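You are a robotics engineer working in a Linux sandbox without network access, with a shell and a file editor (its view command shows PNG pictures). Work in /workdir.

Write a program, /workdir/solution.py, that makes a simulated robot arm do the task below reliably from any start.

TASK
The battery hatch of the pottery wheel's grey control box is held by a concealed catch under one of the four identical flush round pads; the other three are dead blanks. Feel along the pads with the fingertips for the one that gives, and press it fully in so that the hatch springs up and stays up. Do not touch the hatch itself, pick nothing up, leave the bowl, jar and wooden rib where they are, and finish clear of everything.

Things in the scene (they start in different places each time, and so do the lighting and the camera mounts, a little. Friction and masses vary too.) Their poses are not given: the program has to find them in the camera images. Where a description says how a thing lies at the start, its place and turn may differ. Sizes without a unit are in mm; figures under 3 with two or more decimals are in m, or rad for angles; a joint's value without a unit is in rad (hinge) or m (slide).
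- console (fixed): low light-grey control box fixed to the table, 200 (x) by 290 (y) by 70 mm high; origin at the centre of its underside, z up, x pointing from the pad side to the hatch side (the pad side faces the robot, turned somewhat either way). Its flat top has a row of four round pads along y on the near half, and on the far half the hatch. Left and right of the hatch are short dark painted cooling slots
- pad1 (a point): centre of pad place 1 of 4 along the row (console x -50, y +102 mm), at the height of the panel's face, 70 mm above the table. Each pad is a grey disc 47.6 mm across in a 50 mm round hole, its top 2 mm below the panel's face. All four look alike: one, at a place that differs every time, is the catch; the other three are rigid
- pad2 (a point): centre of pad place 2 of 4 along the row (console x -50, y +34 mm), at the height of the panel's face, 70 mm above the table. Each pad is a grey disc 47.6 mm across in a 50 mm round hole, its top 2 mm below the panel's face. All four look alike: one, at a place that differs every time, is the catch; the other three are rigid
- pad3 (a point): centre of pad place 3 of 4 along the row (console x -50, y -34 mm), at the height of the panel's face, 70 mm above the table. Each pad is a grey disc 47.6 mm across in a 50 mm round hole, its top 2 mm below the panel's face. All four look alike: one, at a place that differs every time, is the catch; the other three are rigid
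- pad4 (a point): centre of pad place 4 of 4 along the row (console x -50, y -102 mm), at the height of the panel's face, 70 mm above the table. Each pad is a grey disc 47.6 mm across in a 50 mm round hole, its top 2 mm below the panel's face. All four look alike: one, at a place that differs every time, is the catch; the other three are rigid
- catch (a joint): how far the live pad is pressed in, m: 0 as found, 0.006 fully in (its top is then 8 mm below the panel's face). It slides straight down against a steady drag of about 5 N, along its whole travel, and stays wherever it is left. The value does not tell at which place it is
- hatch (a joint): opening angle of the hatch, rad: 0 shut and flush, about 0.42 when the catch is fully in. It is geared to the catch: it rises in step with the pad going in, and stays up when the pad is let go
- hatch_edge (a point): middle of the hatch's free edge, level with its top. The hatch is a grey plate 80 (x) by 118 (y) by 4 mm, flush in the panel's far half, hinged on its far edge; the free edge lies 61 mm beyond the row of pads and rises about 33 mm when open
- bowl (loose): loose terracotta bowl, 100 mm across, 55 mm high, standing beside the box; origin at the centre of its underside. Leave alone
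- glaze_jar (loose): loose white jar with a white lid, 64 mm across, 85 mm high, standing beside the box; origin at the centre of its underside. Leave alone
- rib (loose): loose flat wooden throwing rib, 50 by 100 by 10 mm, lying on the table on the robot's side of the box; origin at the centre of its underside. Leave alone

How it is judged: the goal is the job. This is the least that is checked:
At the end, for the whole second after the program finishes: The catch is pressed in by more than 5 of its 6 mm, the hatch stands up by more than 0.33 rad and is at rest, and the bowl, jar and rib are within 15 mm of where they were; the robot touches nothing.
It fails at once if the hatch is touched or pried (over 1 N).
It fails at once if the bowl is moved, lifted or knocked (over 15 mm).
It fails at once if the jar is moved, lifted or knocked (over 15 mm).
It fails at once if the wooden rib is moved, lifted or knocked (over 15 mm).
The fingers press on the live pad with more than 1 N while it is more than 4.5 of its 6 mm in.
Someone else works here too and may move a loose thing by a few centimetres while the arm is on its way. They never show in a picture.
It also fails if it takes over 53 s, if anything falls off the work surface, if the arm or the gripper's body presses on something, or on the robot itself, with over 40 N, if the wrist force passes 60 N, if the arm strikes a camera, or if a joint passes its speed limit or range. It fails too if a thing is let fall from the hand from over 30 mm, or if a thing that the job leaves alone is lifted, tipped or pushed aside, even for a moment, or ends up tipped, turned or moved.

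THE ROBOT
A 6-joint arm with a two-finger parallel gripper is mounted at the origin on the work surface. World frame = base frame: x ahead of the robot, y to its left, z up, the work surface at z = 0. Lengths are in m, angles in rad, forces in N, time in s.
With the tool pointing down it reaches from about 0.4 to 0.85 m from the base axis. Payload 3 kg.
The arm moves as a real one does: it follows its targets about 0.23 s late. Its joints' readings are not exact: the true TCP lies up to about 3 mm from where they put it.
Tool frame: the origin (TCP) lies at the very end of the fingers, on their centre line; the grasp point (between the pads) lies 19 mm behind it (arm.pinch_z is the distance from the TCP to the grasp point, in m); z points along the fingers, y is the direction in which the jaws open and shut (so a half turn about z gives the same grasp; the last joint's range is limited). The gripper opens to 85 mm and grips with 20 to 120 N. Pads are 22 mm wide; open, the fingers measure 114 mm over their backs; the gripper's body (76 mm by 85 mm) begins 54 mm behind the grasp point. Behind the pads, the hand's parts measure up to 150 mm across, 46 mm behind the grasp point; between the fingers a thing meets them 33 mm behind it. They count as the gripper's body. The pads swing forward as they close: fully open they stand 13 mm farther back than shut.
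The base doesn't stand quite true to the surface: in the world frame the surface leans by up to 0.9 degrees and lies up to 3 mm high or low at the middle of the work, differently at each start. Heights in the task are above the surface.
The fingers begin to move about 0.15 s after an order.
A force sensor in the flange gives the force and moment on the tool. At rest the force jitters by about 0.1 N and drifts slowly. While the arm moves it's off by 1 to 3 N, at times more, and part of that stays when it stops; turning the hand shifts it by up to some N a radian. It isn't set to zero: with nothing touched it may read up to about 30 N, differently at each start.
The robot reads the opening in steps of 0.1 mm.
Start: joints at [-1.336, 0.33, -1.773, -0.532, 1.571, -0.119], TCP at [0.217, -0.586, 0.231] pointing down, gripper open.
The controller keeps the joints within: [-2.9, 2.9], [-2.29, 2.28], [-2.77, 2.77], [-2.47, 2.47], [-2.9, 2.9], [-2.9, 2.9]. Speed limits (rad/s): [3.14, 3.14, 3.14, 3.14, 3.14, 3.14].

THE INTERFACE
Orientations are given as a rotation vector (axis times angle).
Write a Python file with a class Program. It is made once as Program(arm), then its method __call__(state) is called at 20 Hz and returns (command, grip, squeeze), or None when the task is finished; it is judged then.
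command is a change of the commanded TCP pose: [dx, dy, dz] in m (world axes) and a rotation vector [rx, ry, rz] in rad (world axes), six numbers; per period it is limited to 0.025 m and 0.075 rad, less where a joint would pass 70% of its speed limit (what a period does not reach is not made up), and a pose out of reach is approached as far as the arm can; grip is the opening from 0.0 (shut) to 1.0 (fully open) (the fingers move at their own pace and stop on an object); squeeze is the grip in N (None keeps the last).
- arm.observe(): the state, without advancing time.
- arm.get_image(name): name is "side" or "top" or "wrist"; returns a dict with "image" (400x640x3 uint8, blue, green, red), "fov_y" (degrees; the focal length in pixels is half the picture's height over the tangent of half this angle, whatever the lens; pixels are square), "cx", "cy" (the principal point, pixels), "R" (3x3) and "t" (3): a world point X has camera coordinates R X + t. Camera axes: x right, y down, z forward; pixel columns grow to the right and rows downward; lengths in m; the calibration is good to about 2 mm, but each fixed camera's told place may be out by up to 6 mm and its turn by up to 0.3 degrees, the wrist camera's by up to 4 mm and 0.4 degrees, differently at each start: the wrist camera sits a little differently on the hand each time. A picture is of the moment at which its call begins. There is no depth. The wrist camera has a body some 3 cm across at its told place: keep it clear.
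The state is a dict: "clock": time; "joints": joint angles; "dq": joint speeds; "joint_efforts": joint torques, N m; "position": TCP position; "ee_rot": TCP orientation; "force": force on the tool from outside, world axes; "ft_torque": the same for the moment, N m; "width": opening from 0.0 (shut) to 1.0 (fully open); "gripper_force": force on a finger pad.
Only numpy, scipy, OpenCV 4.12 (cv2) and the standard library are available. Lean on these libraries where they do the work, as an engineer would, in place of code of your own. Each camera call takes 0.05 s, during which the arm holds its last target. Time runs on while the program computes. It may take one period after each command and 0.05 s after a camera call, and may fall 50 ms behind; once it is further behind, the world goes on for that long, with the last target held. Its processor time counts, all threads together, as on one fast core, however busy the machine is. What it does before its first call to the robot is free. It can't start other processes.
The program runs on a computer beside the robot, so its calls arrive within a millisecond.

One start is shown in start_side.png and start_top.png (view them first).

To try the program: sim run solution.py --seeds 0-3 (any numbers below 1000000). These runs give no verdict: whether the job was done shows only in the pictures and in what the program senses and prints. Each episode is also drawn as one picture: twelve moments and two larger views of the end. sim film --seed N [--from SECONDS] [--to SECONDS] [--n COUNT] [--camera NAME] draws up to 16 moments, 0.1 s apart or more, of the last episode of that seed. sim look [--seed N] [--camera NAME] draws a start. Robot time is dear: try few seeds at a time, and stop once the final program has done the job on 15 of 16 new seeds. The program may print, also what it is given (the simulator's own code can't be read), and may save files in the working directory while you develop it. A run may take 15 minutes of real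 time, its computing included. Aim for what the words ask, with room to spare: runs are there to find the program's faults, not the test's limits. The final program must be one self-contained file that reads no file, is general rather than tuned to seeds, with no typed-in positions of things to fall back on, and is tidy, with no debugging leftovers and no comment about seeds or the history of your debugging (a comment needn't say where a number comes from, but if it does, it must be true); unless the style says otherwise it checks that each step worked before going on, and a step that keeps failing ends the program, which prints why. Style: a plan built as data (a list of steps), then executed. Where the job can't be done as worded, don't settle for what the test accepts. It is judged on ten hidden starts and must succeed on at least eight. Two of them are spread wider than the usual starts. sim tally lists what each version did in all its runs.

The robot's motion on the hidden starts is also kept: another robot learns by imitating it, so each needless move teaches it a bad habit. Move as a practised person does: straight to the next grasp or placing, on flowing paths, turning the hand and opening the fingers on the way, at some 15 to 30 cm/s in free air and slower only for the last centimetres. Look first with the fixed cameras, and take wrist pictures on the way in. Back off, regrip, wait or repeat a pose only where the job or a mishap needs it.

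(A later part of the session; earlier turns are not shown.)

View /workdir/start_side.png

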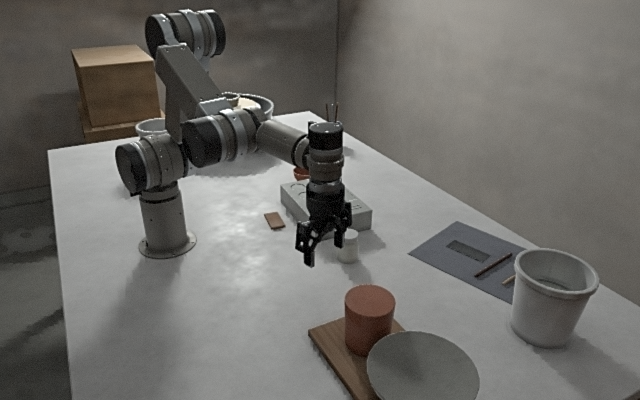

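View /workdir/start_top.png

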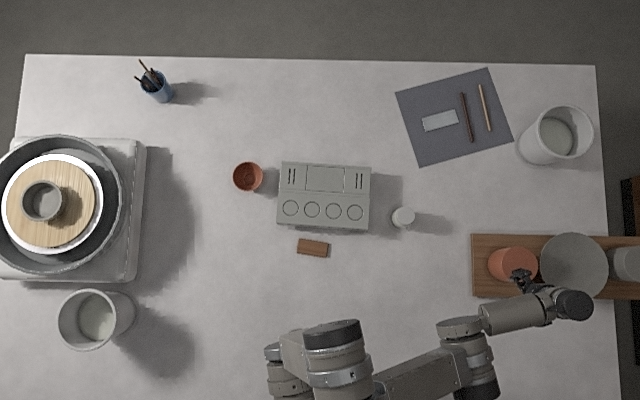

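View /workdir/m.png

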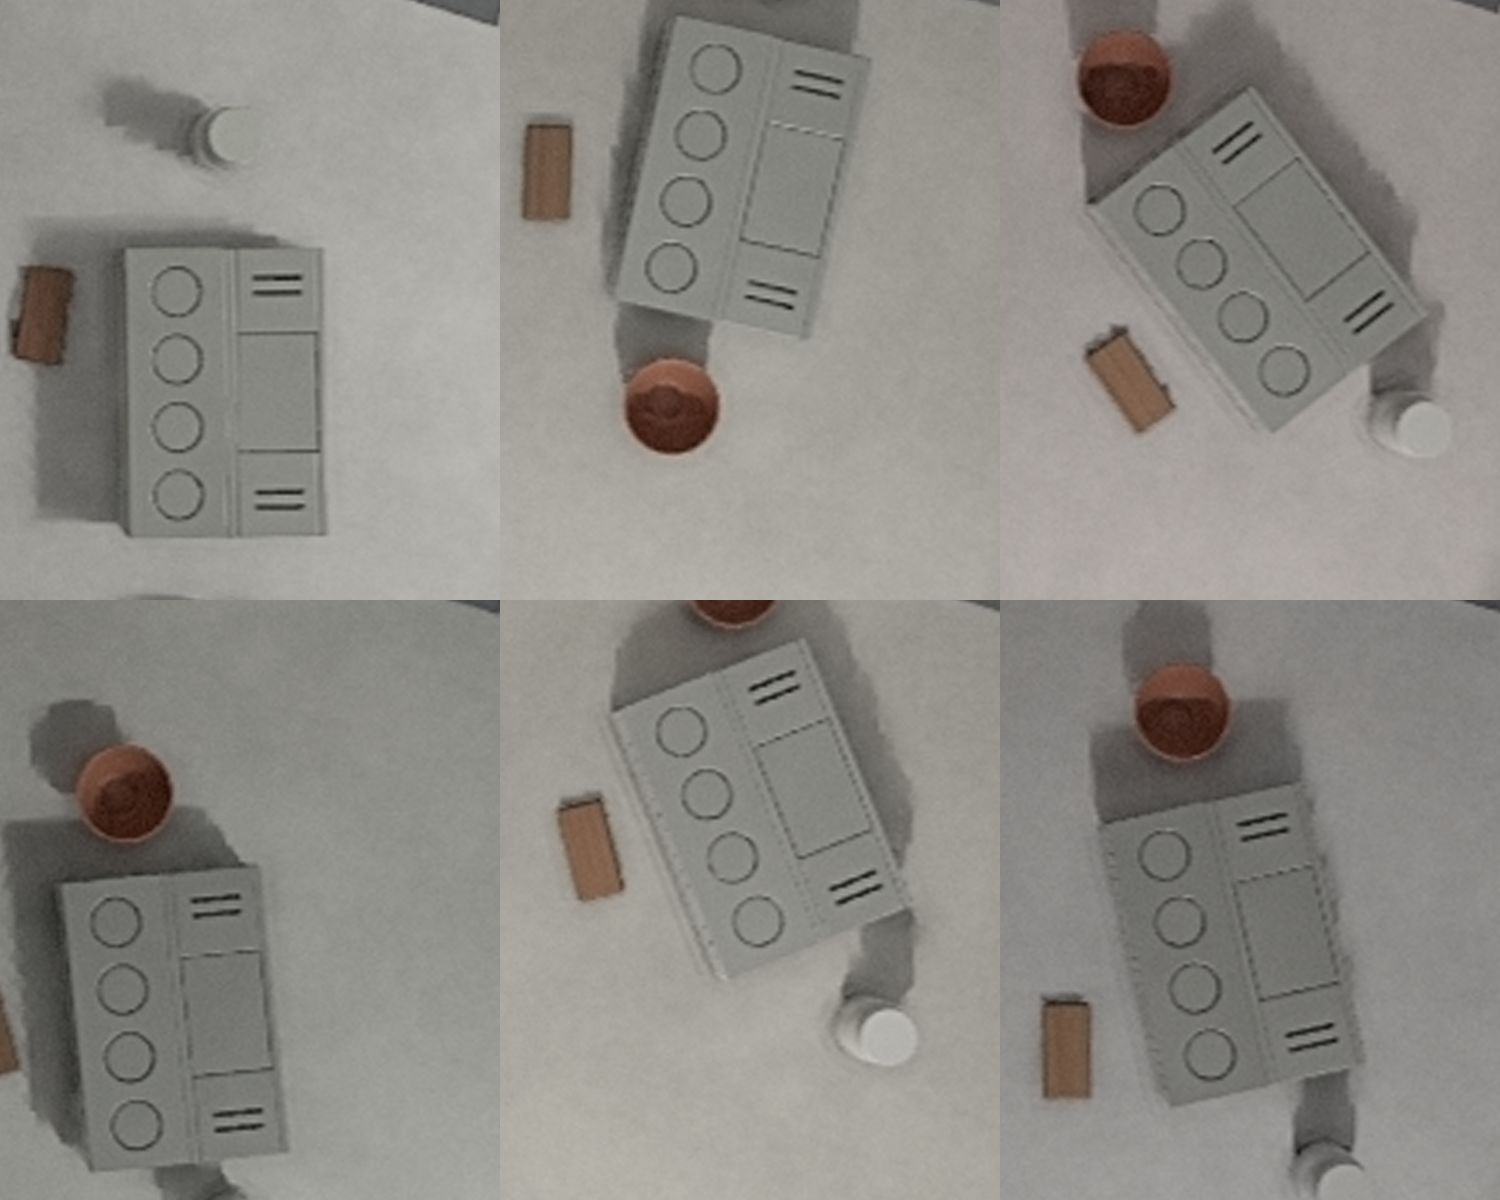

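```bash
cd /workdir; cat > dev.py <<'E'
import numpy as np, cv2, pickle, time
from scipy.spatial.transform import Rotation as Rot
cv2.setNumThreads(1)
PY=np.array([.102,.034,-.034,-.102])
def rect(c,x0,y0,res,nx,ny,z):
    h,w=c['image'].shape[:2]; f=h/2/np.tan(np.radians(c['fov_y'])/2)
    K=np.array([[f,0,c['cx']],[0,f,c['cy']],[0,0,1]]);R=np.array(c['R']);t=np.array(c['t'])
    H=K@np.column_stack([R[:,0]*res,R[:,1]*res,R@[x0,y0,z]+t])
    return cv2.warpPerspective(cv2.cvtColor(c['image'],cv2.COLOR_BGR2GRAY).astype(np.float32),H,(nx,ny),flags=cv2.INTER_CUBIC|cv2.WARP_INVERSE_MAP)
def find(c):
    res=.002
    g=np.log(np.maximum(rect(c,.25,-.55,res,350,550,.07),0)+5)
    d=cv2.GaussianBlur(g,(0,0),2.5)-g
    r=np.hypot(*np.mgrid[-16:17,-16:17])*res
    T=np.exp(-.5*((r-.0245)/.002)**2).astype(np.float32)
    m=np.pad(cv2.matchTemplate(d,T,cv2.TM_CCOEFF_NORMED),16)
    P=np.pad(m,60);best=(-9,)
    for a in np.radians(np.arange(-80,81,1.)):
        s=0
        for y in PY:
            dx,dy=int(round(-np.sin(a)*y/res))+60,int(round(np.cos(a)*y/res))+60
            s=s+P[dy:dy+550,dx:dx+350]
        _,v,_,l=cv2.minMaxLoc(s)
        if v>best[0]: best=(v,.25+l[0]*res,-.55+l[1]*res,a)
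    return best
class Program:
    def __init__(s, arm): s.arm=arm; s.g=s.run(); s.log=[]; s.im=[]; s.tag=''
    def __call__(s, st):
        s.st=st
        r=next(s.g,None)
        s.log.append((s.tag,st,s.p.copy()))
        if r is None: pickle.dump((s.log,s.im),open('data/d_%d.pkl'%s.id,'wb'))
        return r
    def to(s,p,R=None):
        R=s.R if R is None else R
        c=np.r_[p-s.p,(R*s.R.inv()).as_rotvec()]; s.p=p.copy(); s.R=R
        return c,0.,40
    def snap(s,n='wrist'):
        st=s.arm.observe(); s.im.append((s.tag,n,st,s.arm.get_image(n)))
    def move(s,p,R,T,snaps=()):
        p0,R0=s.p.copy(),s.R; n=int(T*20); w=(R*R0.inv()).as_rotvec()
        for i in range(1,n+1):
            u=i/n;u=u*u*(3-2*u)
            if i in snaps: s.snap()
            yield s.to(p0+(p-p0)*u,Rot.from_rotvec(w*u)*R0)
    def run(s):
        s.p=s.st['position'].copy(); s.R=Rot.from_rotvec(s.st['ee_rot'])
        s.snap('top');c=s.im[0][3]; s.id=int(abs(c['t'][0])*1e7)
        t=time.process_time();v,x,y,a=find(c);print(s.id,v/4,x,y,a,time.process_time()-t)
        R=Rot.from_euler('xz',[np.pi,a])
        pads=[np.array([x-np.sin(a)*k,y+np.cos(a)*k,.07]) for k in PY[::-1]]
        s.tag='go'
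        yield from s.move(pads[0]+[0,0,.07],R,3.2,(40,50,56,62))
        for i in range(10): yield s.to(s.p)
        s.snap()
        for k,p in enumerate(pads):
            s.tag='m%d'%k
            yield from s.move(p+[0,0,.012],R,.8)
            for i in range(8): yield s.to(s.p)
            s.snap()
            f0=s.st['force'][2]; s.tag='p%d'%k
            while s.st['force'][2]-f0<11 and s.p[2]>.05: yield s.to(s.p-[0,0,.0005])
            s.tag='u%d'%k
            yield s.to(np.r_[s.p[:2],s.st['position'][2]])
            yield from s.move(p+[0,0,.012],R,.4)
        s.tag='end'
        yield from s.move(p+[0,0,.08],R,.8)
        for i in range(8): yield s.to(s.p)
        s.snap();s.snap('top');s.snap('side')
E
python3 -c "
import dev,pickle,glob
for p in sorted(glob.glob('data/s_*')): print(p,dev.find(pickle.load(open(p,'rb'))['top']))"
sim run dev.py --seeds 0-1
```

```text
data/s_448917.pkl (2.7116570472717285, 0.528, 0.09399999999999997, np.float64(0.0))
data/s_560344.pkl (2.8243093490600586, 0.544, -0.13200000000000006, np.float64(0.20943951023931956))
data/s_566806.pkl (2.636997938156128, 0.5720000000000001, -0.010000000000000009, np.float64(-0.6632251157578453))
data/s_600146.pkl (2.9098706245422363, 0.476, 0.124, np.float64(-0.10471975511965978))
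data/s_669823.pkl (2.8891096115112305, 0.5700000000000001, -0.07400000000000001, np.float64(-0.3839724354387525))
data/s_771863.pkl (2.7147622108459473, 0.536, 0.05599999999999994, np.float64(-0.22689280275926285))
seed 0: ran (20.25 s)
  peaks (forces smoothed over 0.04 s; joint_speed as a share of its limit): {'wrist_N': 52.78, 'joint_speed': 0.14}
  printed:
    669823 0.7222774028778076 0.5700000000000001 -0.07400000000000001 -0.3839724354387525 0.03999505999999997
seed 1: ran (21.4 s)
  peaks (forces smoothed over 0.04 s; joint_speed as a share of its limit): {'wrist_N': 52.02, 'joint_speed': 0.2}
  printed:
    448917 0.6779142618179321 0.528 0.09399999999999997 0.0 0.045851579999999975
seed 0 drawn, picture: /workdir/pics/film_8_0.png
seed 1 drawn, picture: /workdir/pics/film_8_1.png
2 run
```

```bash
cd /workdir; cat > t2.py <<'E'
import numpy as np,cv2,pickle,glob
np.set_printoptions(precision=2,suppress=True,linewidth=150)
for p in sorted(glob.glob('data/d_*')):
    log,im=pickle.load(open(p,'rb'))
    print(p)
    for i,(tag,st,c) in enumerate(log):
        if tag[0] in'pu' and st['position'][2]<.0735 and '669' in p or (tag[0] in 'gm' and i%4==0 and '669' in p): print(tag,'%.2f'%st['clock'],c[2:]*1e3,st['position']*1e3,st['force'])
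I=[x[3]['image'] for x in im]
cv2.imwrite('m.png',np.vstack([np.hstack(I[i:i+3]) for i in (0,3,6,9)]))
E
python3 t2.py; python3 -c "import matplotlib"
```

View /workdir/m.png

```text
data/d_448917.pkl
data/d_669823.pkl
go 0.00 [230.67] [ 216.51 -586.05  230.74] [  4.31   7.65 -12.78]
go 0.25 [229.16] [ 216.52 -586.04  230.72] [  4.16   7.31 -12.81]
go 0.45 [225.86] [ 218.63 -581.9   229.62] [  3.59   7.   -12.78]
go 0.65 [221.03] [ 229.28 -568.91  227.26] [  3.37   8.13 -12.32]
go 0.85 [214.93] [ 244.95 -548.93  223.11] [  4.    6.6 -12.7]
go 1.05 [207.84] [ 264.88 -522.99  217.53] [  3.16   7.37 -13.3 ]
go 1.25 [200.02] [ 288.34 -492.19  210.83] [  2.52   7.04 -12.52]
go 1.45 [191.73] [ 314.62 -457.6   203.32] [  2.17   6.6  -13.34]
go 1.65 [183.24] [ 342.8  -420.43  195.24] [  2.65   8.68 -13.13]
go 1.85 [174.82] [ 371.92 -381.88  186.89] [  2.59   7.18 -13.58]
go 2.10 [166.73] [ 408.65 -334.51  180.92] [  2.49   9.14 -12.71]
go 2.30 [159.24] [ 431.96 -303.32  174.54] [  0.49   8.15 -12.69]
go 2.50 [152.62] [ 456.55 -269.66  166.71] [  0.4    7.06 -13.33]
go 2.75 [147.12] [ 480.76 -231.98  155.53] [  0.21   7.29 -13.32]
go 3.00 [143.02] [ 504.21 -204.4   148.66] [  0.21   6.   -13.18]
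go 3.20 [140.58] [ 516.96 -188.22  144.83] [ -0.68   6.43 -13.17]
go 3.45 [140.] [ 527.71 -174.16  141.7 ] [ -0.78   6.86 -12.34]
go 3.65 [140.] [ 530.95 -169.92  140.79] [ -0.46   6.52 -13.67]
go 3.85 [140.] [ 531.67 -169.01  140.62] [ -0.58   6.27 -13.16]
m0 4.10 [134.65] [ 531.81 -168.84  140.54] [ -0.71   6.43 -13.12]
m0 4.30 [116.41] [ 533.42 -169.55  138.16] [  0.02   6.79 -13.28]
m0 4.50 [95.45] [ 534.13 -169.9   124.48] [ -0.12   6.54 -12.9 ]
m0 4.70 [82.65] [ 533.87 -169.77  104.77] [ -0.32   6.78 -12.05]
m0 4.90 [82.] [ 532.92 -169.31   89.17] [ -0.01   6.93 -13.13]
m0 5.10 [82.] [ 532.25 -169.     83.94] [ -0.43   6.7  -12.78]
p0 6.40 [70.] [ 531.82 -168.8    73.25] [  0.12   6.78 -12.66]
p0 6.45 [69.5] [ 531.82 -168.8    72.75] [ -0.11   7.16 -12.52]
p0 6.50 [69.] [ 531.83 -168.8    72.26] [ -0.33   6.98 -12.33]
p0 6.55 [68.5] [ 531.83 -168.8    71.75] [ -0.4    6.68 -12.57]
p0 6.60 [68.] [ 531.83 -168.81   71.26] [ -0.2    6.71 -12.38]
p0 6.65 [67.5] [ 531.83 -168.8    70.76] [ -0.11   7.03 -12.71]
p0 6.70 [67.] [ 531.83 -168.79   70.25] [  0.24   7.56 -12.66]
p0 6.75 [66.5] [ 531.82 -168.8    69.75] [ -0.13   7.49 -12.42]
p0 6.80 [66.] [ 531.84 -168.81   69.27] [-1.42  7.71 -9.86]
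u0 6.85 [69.12] [ 532.01 -168.88   69.12] [-20.5   16.13  10.78]
u0 6.90 [69.67] [ 532.07 -168.9    69.04] [-29.71  19.65  25.29]
u0 6.95 [71.13] [ 532.09 -168.92   69.02] [-32.25  21.03  28.02]
u0 7.00 [73.19] [ 532.09 -168.91   69.01] [-31.55  21.    28.1 ]
u0 7.05 [75.56] [ 532.09 -168.91   69.01] [-31.45  20.5   28.19]
u0 7.10 [77.92] [ 532.09 -168.92   69.03] [-31.57  20.88  28.08]
u0 7.15 [79.99] [ 532.13 -168.95   69.25] [-1.09  7.65 -6.39]
u0 7.20 [81.45] [ 531.62 -168.7    69.43] [ -0.06   7.92 -13.32]
u0 7.25 [82.] [ 531.06 -168.44   70.28] [  0.17   6.69 -14.4 ]
m1 7.35 [82.] [ 530.32 -168.09   73.91] [  0.29   6.81 -12.93]
m1 7.55 [82.] [ 530.43 -165.6    78.88] [  0.1    7.05 -13.11]
m1 7.75 [82.] [ 537.03 -153.54   81.5 ] [ -0.51   6.2  -13.04]
m1 7.95 [82.] [ 546.63 -133.49   84.18] [ -1.     6.82 -12.5 ]
m1 8.15 [82.] [ 554.54 -115.21   85.35] [ -0.53   6.48 -12.96]
m1 8.35 [82.] [ 556.9  -107.52   83.56] [ -0.5    5.85 -12.33]
p1 9.80 [69.] [ 558.7  -106.17   73.31] [ -0.08   6.5  -12.59]
p1 9.85 [68.5] [ 558.77 -106.2    72.86] [  0.3    6.67 -11.92]
p1 9.90 [68.] [ 558.69 -106.18   72.32] [ -0.49   6.72 -11.97]
p1 9.95 [67.5] [ 558.19 -106.02   71.42] [ -0.18   6.54 -12.27]
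p1 10.00 [67.] [ 557.92 -105.92   70.7 ] [ -0.43   6.27 -12.84]
p1 10.05 [66.5] [ 557.76 -105.87   70.09] [ -0.64   7.24 -12.82]
p1 10.10 [66.] [ 557.79 -105.87   69.67] [-3.07  8.23 -7.38]
p1 10.15 [65.5] [ 557.82 -105.89   69.22] [-3.85  9.01 -7.88]
p1 10.20 [65.] [ 557.84 -105.89   68.72] [-4.14  8.35 -8.34]
p1 10.25 [64.5] [ 557.75 -105.87   68.2 ] [ 0.3   6.95 -8.09]
p1 10.30 [64.] [ 557.75 -105.86   67.74] [ 0.73  6.76 -7.61]
p1 10.35 [63.5] [ 557.73 -105.85   67.22] [ 1.03  6.55 -7.69]
p1 10.40 [63.] [ 557.73 -105.85   66.7 ] [ 1.61  7.31 -7.61]
p1 10.45 [62.5] [ 557.72 -105.85   66.19] [ 2.17  7.51 -7.99]
p1 10.50 [62.] [ 557.71 -105.84   65.67] [ 2.76  7.35 -7.45]
p1 10.55 [61.5] [ 557.69 -105.84   65.15] [ 3.19  7.13 -7.4 ]
p1 10.60 [61.] [ 557.68 -105.83   64.64] [ 3.81  6.89 -7.04]
p1 10.65 [60.5] [ 557.69 -105.84   64.14] [ 3.8   6.72 -6.98]
u1 10.70 [63.69] [ 557.73 -105.85   63.69] [ 2.34  7.72 -0.52]
u1 10.75 [64.47] [ 557.94 -105.9    63.57] [-14.09  12.35  13.68]
u1 10.80 [66.55] [ 558.02 -105.92   63.53] [-21.11  14.51  18.4 ]
u1 10.85 [69.48] [ 558.03 -105.93   63.53] [-21.15  14.55  18.48]
u1 10.90 [72.84] [ 558.02 -105.93   63.53] [-21.02  14.64  18.8 ]
u1 10.95 [76.21] [ 558.02 -105.93   63.55] [-20.53  14.41  17.39]
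u1 11.00 [79.14] [ 557.74 -105.87   63.86] [  0.94   6.81 -12.56]
u1 11.05 [81.21] [ 557.06 -105.64   64.58] [  0.43   6.79 -13.3 ]
u1 11.10 [82.] [ 556.55 -105.48   66.49] [ -0.29   5.93 -13.97]
m2 11.20 [82.] [ 555.9  -105.26   72.  ] [ -0.58   7.38 -13.93]
m2 11.40 [82.] [ 555.46 -102.68   78.23] [ -1.07   6.37 -13.64]
m2 11.60 [82.] [562.37 -90.54  81.8 ] [ -1.28   6.1  -12.59]
m2 11.80 [82.] [572.66 -70.52  85.95] [  0.29   6.84 -12.72]
m2 12.00 [82.] [579.46 -52.15  84.06] [  0.01   6.15 -13.56]
m2 12.20 [82.] [582.13 -44.61  83.  ] [ -0.13   6.77 -13.  ]
p2 13.65 [69.] [584.09 -43.16  73.28] [ -0.48   6.41 -13.16]
p2 13.70 [68.5] [584.15 -43.17  72.83] [ -0.11   6.52 -12.84]
p2 13.75 [68.] [584.21 -43.18  72.39] [  0.19   6.81 -12.8 ]
p2 13.80 [67.5] [584.05 -43.15  71.78] [  0.16   6.61 -12.21]
p2 13.85 [67.] [583.55 -43.05  70.88] [ -0.42   7.18 -12.06]
p2 13.90 [66.5] [583.41 -43.02  70.3 ] [-2.79  8.25 -4.3 ]
u2 13.95 [70.17] [583.54 -43.04  70.17] [-21.07  11.61  14.72]
u2 14.00 [70.68] [583.62 -43.04  70.12] [-29.84  13.74  24.74]
u2 14.05 [72.02] [583.63 -43.04  70.09] [-32.84  14.28  27.26]
u2 14.10 [73.91] [583.63 -43.04  70.09] [-32.51  14.19  27.72]
u2 14.15 [76.09] [583.64 -43.04  70.1 ] [-32.47  14.31  27.52]
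u2 14.20 [78.26] [583.64 -43.04  70.09] [-32.2  14.2  27.4]
u2 14.25 [80.15] [583.66 -43.08  70.28] [-3.91  8.08 -2.77]
u2 14.30 [81.49] [583.15 -42.97  70.43] [ -0.28   7.36 -12.78]
u2 14.35 [82.] [582.53 -42.85  71.07] [  0.26   6.99 -13.42]
m3 14.45 [82.] [581.77 -42.69  74.43] [ -0.25   6.76 -13.42]
m3 14.65 [82.] [581.08 -40.23  78.65] [ -0.44   6.51 -14.37]
m3 14.85 [82.] [588.35 -27.94  83.24] [ -0.59   6.18 -13.88]
m3 15.05 [82.] [597.86  -7.55  85.35] [ -0.6    5.6  -11.98]
m3 15.25 [82.] [604.78  10.98  83.55] [  0.09   7.04 -13.17]
m3 15.45 [82.] [607.59  18.75  82.83] [ -0.13   7.03 -13.04]
p3 16.90 [69.] [609.53  20.34  73.26] [  0.62   6.68 -12.52]
p3 16.95 [68.5] [609.59  20.34  72.81] [  0.02   6.08 -13.03]
p3 17.00 [68.] [609.65  20.32  72.36] [  0.05   6.15 -12.54]
p3 17.05 [67.5] [609.71  20.32  71.91] [  0.11   6.72 -11.99]
p3 17.10 [67.] [609.49  20.35  71.26] [  0.37   7.09 -12.26]
u3 17.15 [70.83] [609.43  20.36  70.83] [-8.83  7.54 -1.29]
u3 17.20 [71.31] [609.51  20.37  70.74] [-19.62   8.68  14.06]
u3 17.25 [72.58] [609.52  20.36  70.72] [-22.34   9.14  16.63]
u3 17.30 [74.37] [609.52  20.36  70.72] [-21.77   8.7   16.7 ]
u3 17.35 [76.42] [609.52  20.37  70.72] [-21.55   8.9   16.57]
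u3 17.40 [78.47] [609.52  20.36  70.71] [-21.93   8.81  16.89]
u3 17.45 [80.26] [609.53  20.34  70.86] [-8.87  6.92 -2.79]
u3 17.50 [81.52] [609.1   20.37  70.99] [ -0.22   5.95 -13.34]
u3 17.55 [82.] [608.48  20.43  71.58] [ -0.2    6.9  -14.25]
Traceback (most recent call last):
  File "<string>", line 1, in <module>
    import matplotlib
ModuleNotFoundError: No module named 'matplotlib'
```

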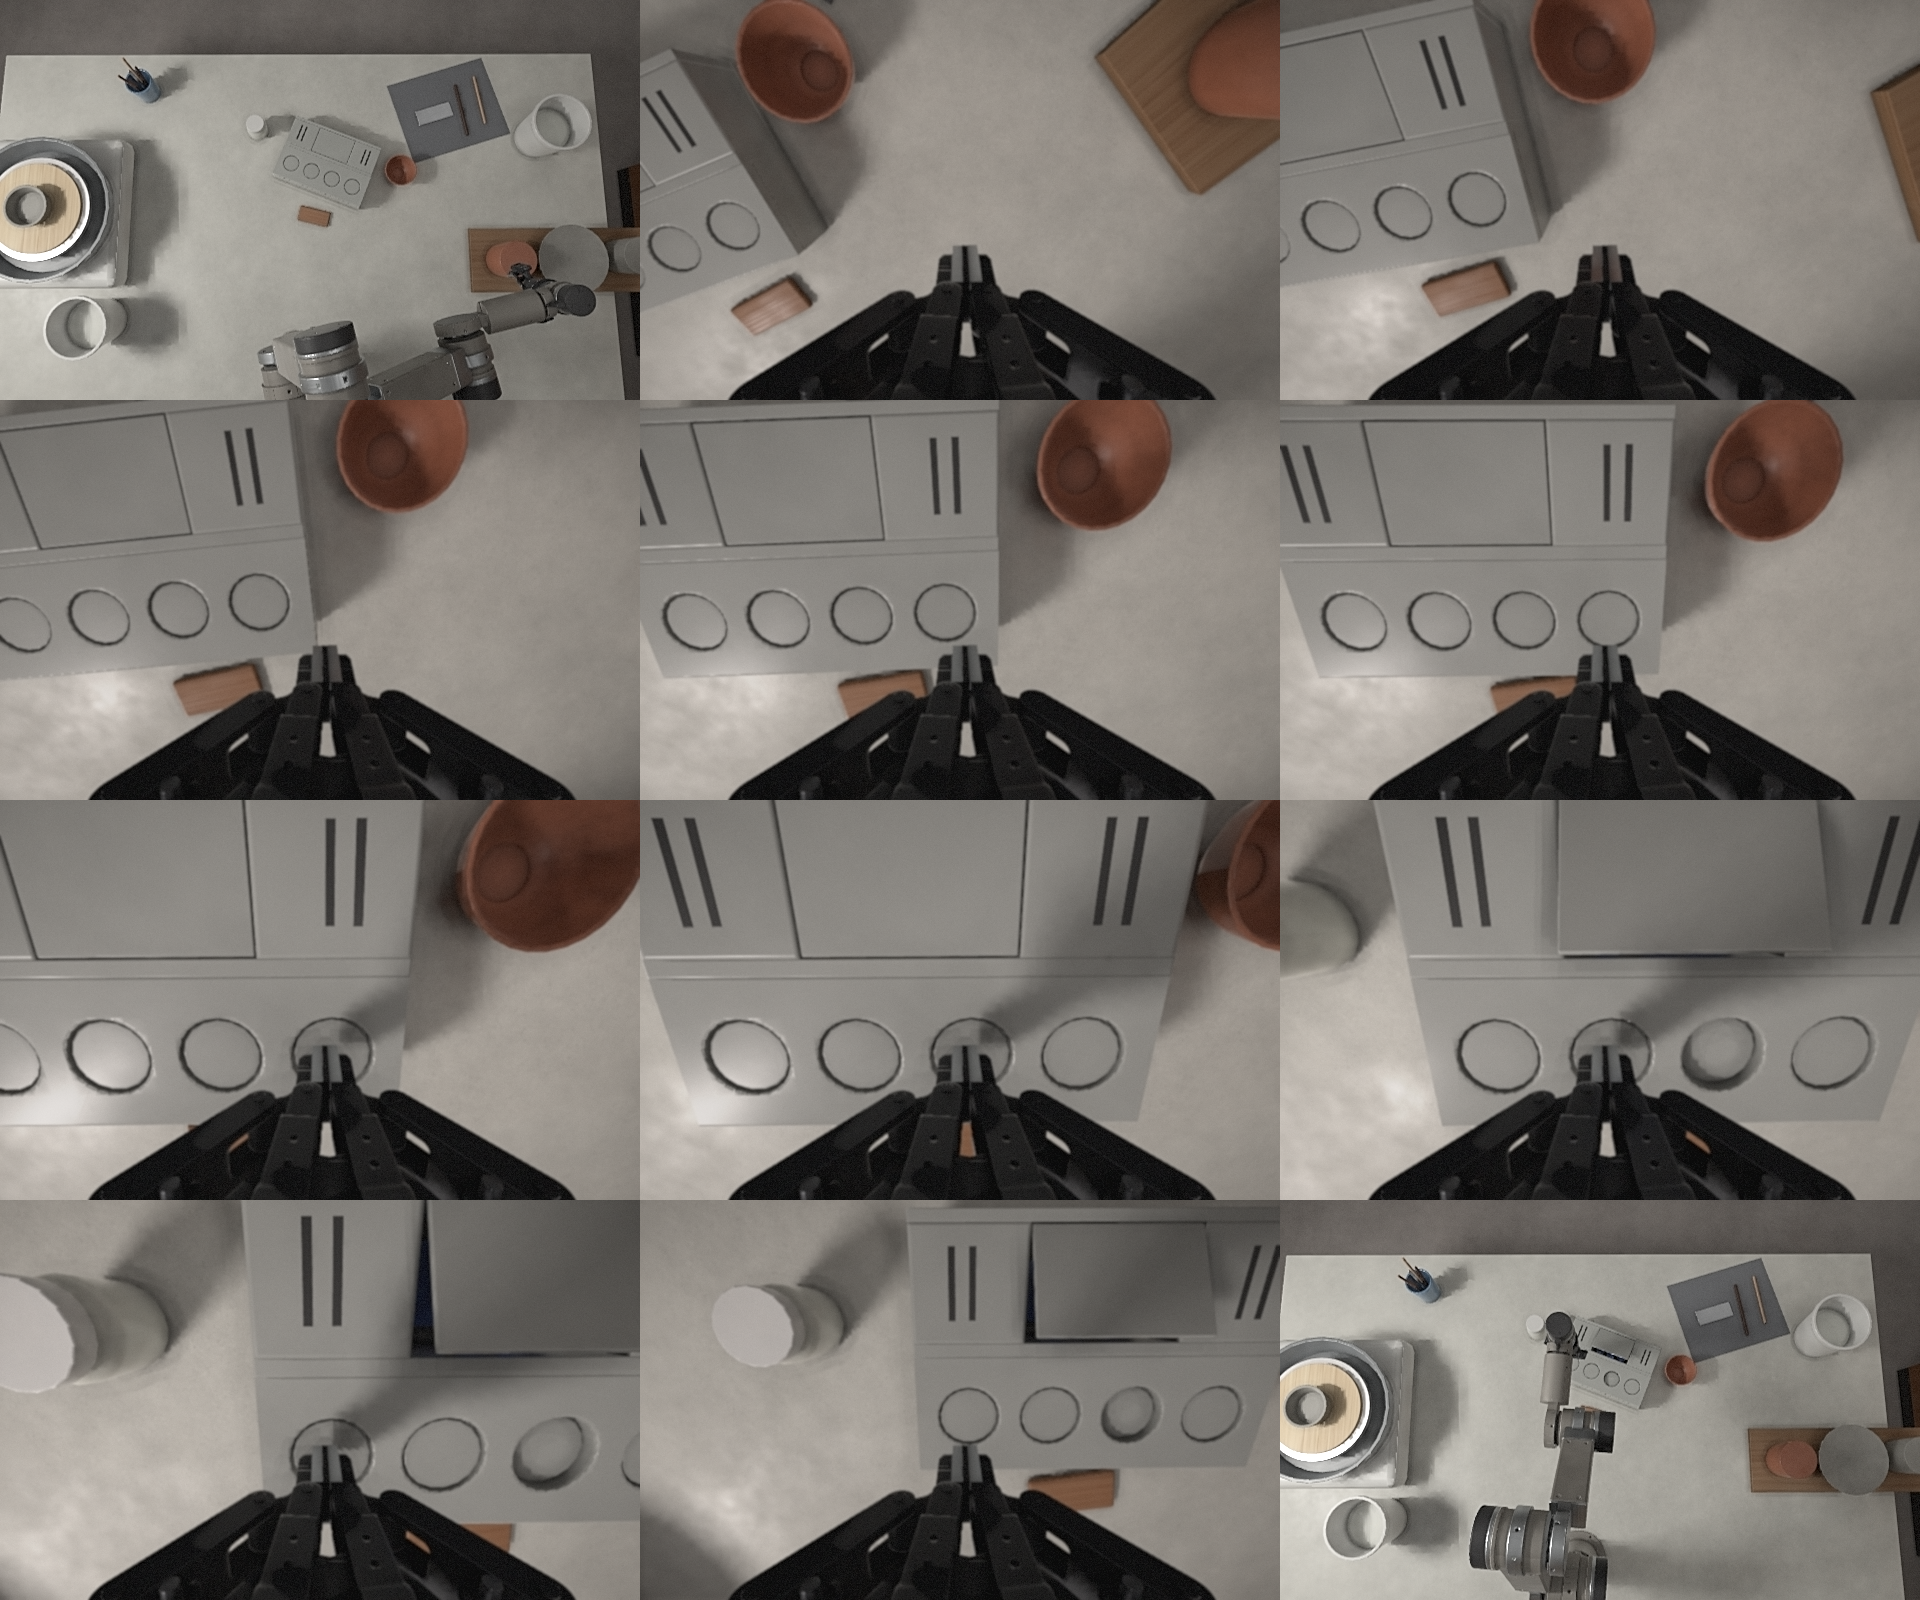

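```bash
cd /workdir; cat > solution.py <<'E'
"""Open the control box's hatch by feeling for the pad that gives and pressing it home.

The top camera finds the row of pads and a wrist picture on the way in refines it.
The shut fingertips then try the pads in turn, measuring how far each one yields
before it stops hard. A wrist picture from above confirms that the hatch stays up.
"""
from collections import deque
from typing import Callable, NamedTuple

import cv2
import numpy as np
from scipy.interpolate import BPoly
from scipy.ndimage import map_coordinates
from scipy.optimize import least_squares
from scipy.spatial.transform import Rotation

cv2.setNumThreads(1)

UP = np.array([0.0, 0.0, 1.0])
PERIOD = 0.05
SHUT, SQUEEZE = 0.0, 40.0

# The panel frame has the console's axes; its origin is the middle of the pad row, on the face.
PANEL_HEIGHT = 0.070
PADS = np.array([[0.0, y, 0.0] for y in (0.102, 0.034, -0.034, -0.102)])
PAD_RECESS = 0.002
RING_RADIUS = 0.0245            # the dark gap round a pad
CATCH_TRAVEL = 0.006
HATCH_LENGTH, HATCH_WIDTH = 0.080, 0.118
HINGE_X = 0.061 + HATCH_LENGTH

# Seeing
WORKSPACE = (0.25, -0.55), (0.95, 0.55)
MIN_RING_MATCH = 0.35
HATCH_UP = 0.33

# Moving
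TRAVEL_SPEED, NEAR_SPEED, ACCELERATION = 0.28, 0.15, 0.5
VIEW_HEIGHT, VIEW_LEAD = 0.065, 0.030
HOP_BOW = 0.024
CLEAR_HEIGHT = 0.090

# Feeling
TOUCH_SPEED = 0.004             # on a rigid pad the force rises by tens of N per mm
SEEN_MARGIN = 0.006             # the slow touch starts this far above a pad placed by sight,
FELT_MARGIN = 0.0022            # or this far once a neighbour's height has been felt
RELEASE_LIFT = 0.003
TOUCH_FORCE, PRESS_FORCE, FIRM_FORCE, BUMP_FORCE = 2.0, 10.0, 16.0, 15.0
MIN_GIVE, FULL_GIVE = 0.002, 0.0054


class StepFailed(Exception):
    """A step did not have the effect it should."""


class Step(NamedTuple):
    name: str
    action: Callable
    args: tuple = ()
    needed: Callable = lambda: True
    tries: int = 1


class Panel(NamedTuple):
    origin: np.ndarray
    yaw: float
    lean: float = 0.0           # slope along the row

    def world(self, points):
        return self.origin + Rotation.from_euler("xz", [self.lean, self.yaw]).apply(points)

    def hand(self):
        """Fingers down, jaws along the row, wrist camera on the hatch side."""
        return Rotation.from_euler("xz", [np.pi, self.yaw])


class Picture:
    """A calibrated picture, kept as log brightness so that contrast is independent of light."""

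    def __init__(self, shot):
        grey = cv2.cvtColor(shot["image"], cv2.COLOR_BGR2GRAY)
        self.shade = np.log(grey.astype(np.float32) + 10.0)
        focal = grey.shape[0] / 2 / np.tan(np.radians(shot["fov_y"]) / 2)
        lens = np.array([[focal, 0, shot["cx"]], [0, focal, shot["cy"]], [0, 0, 1]])
        self.projection = lens @ np.column_stack([shot["R"], shot["t"]])

    def pixels(self, points):
        seen = points @ self.projection[:, :3].T + self.projection[:, 3]
        return seen[..., :2] / seen[..., 2:]

    def sample(self, points):
        """Log brightness at world points; NaN outside the picture."""
        return map_coordinates(self.shade, self.pixels(points).T[::-1], order=1, cval=np.nan)

    def ring_match(self, plane, low, high, cell):
        """Correlation with a pad's ring, for centres on a grid [y, x] from low to high in a plane."""
        reach = round(1.3 * RING_RADIUS / cell)
        size = np.rint(np.subtract(high, low) / cell).astype(int) + 2 * reach + 1
        corners = np.array([[0, 0], [1, 0], [1, 1], [0, 1]]) * size
        places = plane.world(np.c_[low + (corners - reach) * cell, np.zeros(4)])
        warp = cv2.getPerspectiveTransform(np.float32(self.pixels(places)), np.float32(corners))
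        flat = cv2.warpPerspective(self.shade, warp, tuple(map(int, size)),
                                   flags=cv2.INTER_CUBIC, borderMode=cv2.BORDER_REPLICATE)
        darkness = cv2.GaussianBlur(flat, (0, 0), 2.5) - flat
        radius = np.hypot(*np.mgrid[-reach:reach + 1, -reach:reach + 1])
        ring = np.exp(-0.5 * (radius - RING_RADIUS / cell) ** 2)
        return cv2.matchTemplate(darkness, np.float32(ring), cv2.TM_CCOEFF_NORMED)


def find_panel(picture):
    """Search the workspace for four rings in a row, with the pad side facing the robot."""
    cell = 0.002
    match = picture.ring_match(Panel(PANEL_HEIGHT * UP, 0.0), *WORKSPACE, cell)
    candidates = []
    for yaw in np.radians(np.arange(-85, 86)):
        shifts = np.rint(Panel(np.zeros(3), yaw).world(PADS) / cell).astype(int)
        row = sum(np.roll(match, (-dy, -dx), (0, 1)) for dx, dy, _ in shifts)
        _, score, _, place = cv2.minMaxLoc(row)
        candidates.append((score / len(PADS), yaw, place))
    score, yaw, place = max(candidates)
    if score < MIN_RING_MATCH:
        raise StepFailed(f"no row of pads in the top picture (best match {score:.2f})")
    return Panel(np.r_[WORKSPACE[0] + np.array(place) * cell, PANEL_HEIGHT], yaw)


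def refine_panel(picture, guess, ignore=None):
    """Fit the panel to the rings that a close picture shows near their expected places."""
    cell, search = 0.001, 0.024
    pads, centres = [], []
    for index, pad in enumerate(PADS):
        match = picture.ring_match(guess, pad[:2] - search, pad[:2] + search, cell)
        fine = cv2.resize(match, None, fx=8, fy=8, interpolation=cv2.INTER_LANCZOS4)
        _, score, _, place = cv2.minMaxLoc(fine)
        if index != ignore and score > MIN_RING_MATCH:
            offset = ((np.array(place) + 0.5) / 8 - 0.5) * cell - search
            pads.append(pad - PAD_RECESS / 2 * UP)
            centres.append(picture.pixels(guess.world(pad + np.r_[offset, 0.0])))
    if len(pads) < 3:
        raise StepFailed(f"only {len(pads)} pads in the wrist picture")

    def misfit(pose):
        error = picture.pixels(Panel(pose[:3], *pose[3:]).world(pads)) - centres
        return np.r_[error.ravel(), 30.0 * pose[4]]     # the last term holds the lean small

    fit = least_squares(misfit, np.r_[guess.origin, guess.yaw, guess.lean], method="lm")
    if np.abs(fit.fun).max() > 2.5 or abs(fit.x[2] - PANEL_HEIGHT) > 0.016:
        raise StepFailed("the rings in the wrist picture do not fit the row of pads")
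    return Panel(fit.x[:3], *fit.x[3:])


def hatch_angle(picture, panel):
    """The opening angle at which the hatch's two sides lie best on edges in the picture."""
    along = np.linspace(0.35, 0.95, 30) * HATCH_LENGTH
    across = np.linspace(-0.0015, 0.0015, 4)

    def edge_strength(angle, side):
        line = np.c_[HINGE_X - along * np.cos(angle), 0 * along, along * np.sin(angle)]
        strips = np.array([picture.sample(panel.world(line + [0.0, side * HATCH_WIDTH / 2 + y, 0.0]))
                           for y in across])
        steps = np.median(np.nan_to_num(np.diff(strips, axis=0)), axis=1)
        return np.sqrt(np.abs(steps).sum())

    return max(np.arange(0.0, 0.55, 0.01), key=lambda a: edge_strength(a, 1) + edge_strength(a, -1))


def unit(vector):
    return vector / max(np.linalg.norm(vector), 1e-9)


class Program:
    def __init__(self, arm):
        self.arm = arm
        self.state = arm.observe()
        self.target = np.array(self.state["position"])
        self.turn = Rotation.from_rotvec(self.state["ee_rot"])
        self.velocity = np.zeros(3)
        self.commanded_at = self.state["clock"]
        self.free_force = deque([self.state["force"][2]], maxlen=9)
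        self.panel = None
        self.felt_tops = {}     # pad index: height at which the fingertips met it
        self.catch = None       # index of the pad that gave
        self.catch_home = False
        self.hatch_up = False
        self.commands = self.execute(self.plan())

    def __call__(self, state):
        self.state = state
        return next(self.commands, None)

    # ---- The plan

    def plan(self):
        """One sweep from the end of the row nearest the hand; a firmer one back if that fails."""
        order = sorted(range(len(PADS)), key=lambda pad: abs(PADS[pad, 1] - self.target[1]))
        steps = [Step("find the box", self.find_box, tries=3),
                 Step("reach for the row", self.reach, (order[0],)),
                 Step("sight the pads", self.sight_pads, tries=3)]
        for pads, force in ((order, PRESS_FORCE), (order[::-1], FIRM_FORCE)):
            steps += [Step(f"try pad {pad + 1}", self.try_pad, (pad, force),
                           lambda pad=pad: self.worth_trying(pad), tries=2) for pad in pads]
            steps += [Step("withdraw", self.withdraw, needed=self.unfinished),
                      Step("look at the hatch", self.inspect, needed=self.unfinished, tries=3)]
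        return steps

    def unfinished(self):
        return not self.hatch_up

    def worth_trying(self, pad):
        return self.unfinished() and not self.catch_home and self.catch in (None, pad)

    def execute(self, steps):
        for step in steps:
            if not step.needed():
                continue
            for _ in range(step.tries):
                try:
                    yield from step.action(*step.args) or ()    # looking steps give no commands
                    break
                except StepFailed as failure:
                    print(f"{step.name}: {failure}")
                    yield from self.settle()
            else:
                print(f"Stopped: could not {step.name}.")
                if self.panel is not None:
                    yield from self.withdraw()
                return
        print("Done: the hatch is up." if self.hatch_up else "Stopped: the hatch did not come up.")

    # ---- Steps

    def find_box(self):
        self.panel = find_panel(self.look("top"))

    def reach(self, pad):
        """Sweep to a point short of and above the pad, arriving on the way down to it."""
        centre = self.panel.world(PADS[pad])
        heading = unit((centre - self.target) * [1, 1, 0])
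        view = centre - VIEW_LEAD * heading + VIEW_HEIGHT * UP
        bend = view - 0.07 * heading + 0.06 * UP
        yield from self.glide([bend, view], TRAVEL_SPEED, NEAR_SPEED)

    def sight_pads(self):
        self.panel = refine_panel(self.look("wrist"), self.panel)

    def try_pad(self, pad, force):
        """Come down on the pad, press until it stops hard, and judge it by how far it gave."""
        above = self.panel.world(PADS[pad] - PAD_RECESS * UP)
        known = [self.felt_tops[near] for near in (pad, pad - 1, pad + 1) if near in self.felt_tops]
        top, margin = (known[0], FELT_MARGIN) if known else (above[2], SEEN_MARGIN)
        above[2] = top + margin
        if self.target[2] < top + HOP_BOW:
            lead = HOP_BOW * UP
        else:
            lead = HOP_BOW * unit(self.velocity)
        yield from self.glide([self.target + lead, above + HOP_BOW * UP, above], NEAR_SPEED, TOUCH_SPEED)

        met, stopped = yield from self.press(force, top - CATCH_TRAVEL - 2 * SEEN_MARGIN)
        give = self.felt_tops.setdefault(pad, met) - stopped
        print(f"Pad {pad + 1} gave {give * 1000:.1f} mm.")
        if give > MIN_GIVE:
            self.catch = pad
            self.catch_home = give > FULL_GIVE

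    def withdraw(self):
        rise = self.panel.origin[2] + CLEAR_HEIGHT - self.target[2]
        if rise > 0.001:
            yield from self.glide([self.target + rise * UP], TRAVEL_SPEED, 0.0, guarded=False)

    def inspect(self):
        """The job is done if the hatch is seen up, unless the catch was felt to stop short."""
        picture = self.look("wrist")
        self.panel = refine_panel(picture, self.panel, ignore=self.catch)
        angle = hatch_angle(picture, self.panel)
        print(f"The hatch stands at {angle:.2f} rad.")
        self.hatch_up = angle > HATCH_UP and (self.catch_home or self.catch is None)
        self.catch_home = self.hatch_up

    # ---- Sensing and moving

    def look(self, camera):
        picture = Picture(self.arm.get_image(camera))
        self.state = self.arm.observe()
        return picture

    def load(self):
        """Upward force on the fingertips, relative to the latest readings in free air."""
        return self.state["force"][2] - np.median(self.free_force)

    def command(self, position, turn=None):
        turn = self.turn if turn is None else turn
        change = np.r_[position - self.target, (turn * self.turn.inv()).as_rotvec()]
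        self.target, self.turn, self.commanded_at = position, turn, self.state["clock"]
        return change, SHUT, SQUEEZE

    def settle(self):
        self.velocity = np.zeros(3)
        for _ in range(8):
            yield self.command(self.target)

    def release(self):
        """Unload at once: the target, which runs ahead of the arm, jumps to above the fingertips."""
        self.velocity = RELEASE_LIFT / PERIOD * UP
        return self.command(np.r_[self.target[:2], self.state["position"][2] + RELEASE_LIFT])

    def glide(self, points, top_speed, end_speed, guarded=True):
        """Follow a Bezier curve from the present target, squaring the hand to the panel on the way."""
        curve = BPoly(np.array([self.target, *points])[:, None], [0, 1])
        knots = np.linspace(0, 1, 200)
        arc = np.r_[0, np.cumsum(np.linalg.norm(np.diff(curve(knots), axis=0), axis=1))]
        length, done, speed = arc[-1], 0.0, np.linalg.norm(self.velocity)
        first_turn = self.turn
        swing = (self.panel.hand() * first_turn.inv()).as_rotvec()
        # Keep the hand's peak turning rate under the limit of 1.5 rad/s.
        top_speed = min(top_speed, 0.9 * length / max(np.linalg.norm(swing), 1e-6))
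        while done < length:
            if guarded and self.target[2] < self.state["position"][2]:
                if self.load() > BUMP_FORCE:
                    yield self.release()
                    raise StepFailed("the fingers met something on the way down")
                self.free_force.append(self.state["force"][2])
            # A picture taken on the move costs a period, which is made up here.
            late = speed > 0 and self.state["clock"] - self.commanded_at > 1.5 * PERIOD
            braking = np.sqrt(end_speed ** 2 + 1.5 * ACCELERATION * (length - done))
            speed = min(speed + ACCELERATION * PERIOD, top_speed, braking)
            periods = 2 if late and done == 0 else 1
            done = min(done + speed * periods * PERIOD, length)
            share = done / length
            turn = Rotation.from_rotvec(swing * share ** 2 * (3 - 2 * share)) * first_turn
            yield self.command(curve(np.interp(done, arc, knots)), turn)
        self.velocity = end_speed * unit(curve.derivative()(1.0))

    def press(self, force, floor):
        """Creep down until the load reaches force; return the heights of first touch and of the stop."""
        clear_above = self.target[2]
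        met = self.state["position"][2]
        light = 0
        while self.load() < force:
            height = self.state["position"][2]
            if height > clear_above and self.load() < TOUCH_FORCE:
                self.free_force.append(self.state["force"][2])
            light = light + 1 if self.load() < TOUCH_FORCE else 0
            if light >= 3 or height > clear_above:
                met = height
            if self.target[2] < floor:
                yield self.release()
                raise StepFailed("nothing firm under the fingertips")
            yield self.command(self.target - TOUCH_SPEED * PERIOD * UP)
        stopped = self.state["position"][2]
        yield self.release()
        return met, stopped
E
cat > t3.py <<'E'
import numpy as np,pickle,glob,time
from solution import *
np.set_printoptions(precision=2,suppress=True,linewidth=150)
for p in sorted(glob.glob('data/d_*')):
    log,im=pickle.load(open(p,'rb'))
    t=time.process_time();P=find_panel(Picture(im[0][3]));print(p,P,time.process_time()-t)
    print('contact',[round(min(st['position'][2] for tg,st,c in log if tg=='u%d'%k)*1e3,1) for k in range(4)])
    for tag,n,st,c in im[1:]:
        if n!='wrist':continue
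        try:
            t=time.process_time();Q=refine_panel(Picture(c),P);t=time.process_time()-t
            print(tag,Q.world(PADS[3]-.002*UP)*1e3,'%.3f %.4f'%(Q.yaw,Q.lean),'%.3f'%t,hatch_angle(Picture(c),Q))
        except StepFailed as e: print(tag,e)
E
python3 t3.py
```

```text
data/d_448917.pkl Panel(origin=array([0.53, 0.09, 0.07]), yaw=np.float64(0.0), lean=0.0) 0.05659506999999997
contact [np.float64(66.4), np.float64(66.4), np.float64(66.4), np.float64(60.7)]
go only 1 pads in the wrist picture
go [529.04 -16.13  66.58] -0.013 0.0073 0.007 0.0
go [528.4  -15.81  64.59] -0.015 0.0131 0.007 0.0
go [528.9  -16.82  67.25] -0.009 -0.0023 0.007 0.0
go [529.06 -16.99  67.66] -0.008 -0.0045 0.007 0.0
m0 [528.2  -16.87  65.31] -0.019 0.0121 0.008 0.0
m1 [529.65 -16.91  67.25] -0.008 -0.0040 0.007 0.0
m2 [530.12 -16.91  67.45] -0.008 -0.0039 0.007 0.0
m3 [530.54 -16.77  67.27] -0.008 0.0021 0.008 0.0
end [530.09 -17.41  67.33] -0.002 -0.0037 0.007 0.4
data/d_669823.pkl Panel(origin=array([ 0.57, -0.07,  0.07]), yaw=np.float64(-0.3839724354387525), lean=0.0) 0.05273391999999988
contact [np.float64(69.0), np.float64(63.5), np.float64(70.1), np.float64(70.7)]
go only 2 pads in the wrist picture
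go [ 523.18 -171.33   73.28] -0.377 0.0033 0.006 0.01
go [ 523.69 -171.14   72.18] -0.376 0.0064 0.007 0.0
go [ 523.92 -171.1    71.56] -0.376 0.0075 0.007 0.0
go [ 523.99 -171.13   71.5 ] -0.376 0.0065 0.007 0.0
m0 [ 525.15 -172.29   72.32] -0.370 0.0023 0.007 0.01
m1 [ 524.63 -171.42   70.56] -0.377 0.0082 0.010 0.0
m2 only 2 pads in the wrist picture
m3 only 2 pads in the wrist picture
end [ 524.93 -171.35   70.78] -0.381 0.0182 0.006 0.32
```

```bash
cd /workdir; python3 - <<'E'
s=open('solution.py').read()
s=s.replace('''shot["t"]])

    def pixels''','''shot["t"]])
        self.eye = -np.transpose(shot["R"]) @ shot["t"]

    def pixels''')
s=s.replace('''        if index != ignore and score > MIN_RING_MATCH:
            offset = ((np.array(place) + 0.5) / 8 - 0.5) * cell - search
            pads.append(pad - PAD_RECESS / 2 * UP)
            centres.append(picture.pixels(guess.world(pad + np.r_[offset, 0.0])))
''','''        centre = pad + np.r_[((np.array(place) + 0.5) / 8 - 0.5) * cell - search, 0.0]
        whole = np.isfinite(picture.sample(guess.world(centre + rim))).all()
        if index != ignore and whole and score > MIN_RING_MATCH:
            pads.append(pad - PAD_RECESS / 2 * UP)
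            centres.append(picture.pixels(guess.world(centre)))
''')
s=s.replace('''    pads, centres = [], []
''','''    rim = RING_RADIUS * np.array([[1, 0, 0], [0, 1, 0], [-1, 0, 0], [0, -1, 0]])
    pads, centres = [], []
''')
s=s.replace("HATCH_LENGTH, HATCH_WIDTH = 0.080, 0.118","HATCH_LENGTH, HATCH_WIDTH, HATCH_THICKNESS = 0.080, 0.118, 0.004")
s=s.replace('''    def edge_strength(angle, side):
        line = np.c_[HINGE_X - along * np.cos(angle), 0 * along, along * np.sin(angle)]
''','''    eye_y = (picture.eye - panel.origin) @ (panel.world([0.0, 1.0, 0.0]) - panel.origin)

    def edge_strength(angle, side):
        # Where the camera sees the plate's side face, the outline is that face's lower edge.
        drop = HATCH_THICKNESS if side * eye_y > HATCH_WIDTH / 2 else 0.0
        height = np.maximum(along * np.sin(angle) - drop, 0.0)
        line = np.c_[HINGE_X - along * np.cos(angle), np.zeros_like(along), height]
''').replace("4)\n\n    eye_y","4)\n    eye_y")
open('solution.py','w').write(s)
E
python3 t3.py
cat > t4.py <<'E'
import numpy as np,pickle,glob
from solution import *
o=[]
for p in sorted(glob.glob('data/d_*')):
    log,im=pickle.load(open(p,'rb'))
    P=find_panel(Picture(im[0][3]))
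    for tag,n,st,c in im[1:]:
        if n=='wrist':
            print(tag,[round(float(Picture(c).ring_match(P,k[:2]-.024,k[:2]+.024,.001).max()),2) for k in PADS]); last=c
    pic=Picture(last);Q=refine_panel(pic,P);I=cv2.resize(last['image'],None,fx=2,fy=2,interpolation=cv2.INTER_CUBIC)
    for a,col in((0,(0,0,255)),(.42,(0,255,0))):
      for sd in(1,-1):
        for l in np.linspace(0,.08,6):
            u=pic.pixels(Q.world([HINGE_X-l*np.cos(a),sd*.059,l*np.sin(a)]))*2+.5
            cv2.circle(I,tuple(np.rint(u).astype(int).tolist()),1,col,-1)
    o.append(I[:600])
cv2.imwrite('m.png',np.vstack(o))
E
python3 t4.py
```

View /workdir/m.png

```text
data/d_448917.pkl Panel(origin=array([0.53, 0.09, 0.07]), yaw=np.float64(0.0), lean=0.0) 0.051908010000000004
contact [np.float64(66.4), np.float64(66.4), np.float64(66.4), np.float64(60.7)]
go only 1 pads in the wrist picture
go only 2 pads in the wrist picture
go [528.84 -16.36  66.5 ] -0.010 0.0011 0.007 0.0
go [528.9  -16.82  67.25] -0.009 -0.0023 0.007 0.0
go [529.06 -16.99  67.66] -0.008 -0.0045 0.007 0.0
m0 [528.94 -16.83  66.71] -0.011 -0.0015 0.007 0.0
m1 [529.65 -16.91  67.25] -0.008 -0.0040 0.006 0.0
m2 [530.12 -16.91  67.45] -0.008 -0.0039 0.006 0.0
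m3 [530.54 -16.77  67.27] -0.008 0.0021 0.007 0.05
end [530.09 -17.41  67.33] -0.002 -0.0037 0.007 0.41000000000000003
data/d_669823.pkl Panel(origin=array([ 0.57, -0.07,  0.07]), yaw=np.float64(-0.3839724354387525), lean=0.0) 0.04902001999999994
contact [np.float64(69.0), np.float64(63.5), np.float64(70.1), np.float64(70.7)]
go only 2 pads in the wrist picture
go [ 523.18 -171.33   73.28] -0.377 0.0033 0.007 0.08
go [ 523.81 -171.35   72.75] -0.375 0.0026 0.007 0.0
go [ 523.92 -171.1    71.56] -0.376 0.0075 0.007 0.0
go [ 523.99 -171.13   71.5 ] -0.376 0.0065 0.007 0.0
m0 only 2 pads in the wrist picture
m1 [ 524.63 -171.42   70.56] -0.377 0.0082 0.007 0.0
m2 only 2 pads in the wrist picture
m3 only 2 pads in the wrist picture
end [ 524.93 -171.35   70.78] -0.381 0.0182 0.006 0.38
go [0.15, 0.14, 0.11, 0.58]
go [0.15, 0.37, 0.65, 0.67]
go [0.4, 0.63, 0.68, 0.72]
go [0.6, 0.68, 0.7, 0.73]
go [0.61, 0.71, 0.7, 0.73]
m0 [0.37, 0.6, 0.63, 0.41]
m1 [0.58, 0.67, 0.42, 0.67]
m2 [0.64, 0.42, 0.64, 0.62]
m3 [0.42, 0.67, 0.61, 0.26]
end [0.43, 0.73, 0.73, 0.67]
go [0.15, 0.2, 0.75, 0.77]
go [0.28, 0.76, 0.77, 0.79]
go [0.49, 0.81, 0.78, 0.75]
go [0.76, 0.81, 0.82, 0.77]
go [0.76, 0.81, 0.79, 0.65]
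m0 [0.37, 0.77, 0.7, 0.25]
m1 [0.77, 0.73, 0.24, 0.59]
m2 [0.71, 0.23, 0.27, 0.64]
m3 [0.23, 0.59, 0.33, 0.28]
end [0.73, 0.78, 0.37, 0.66]
```

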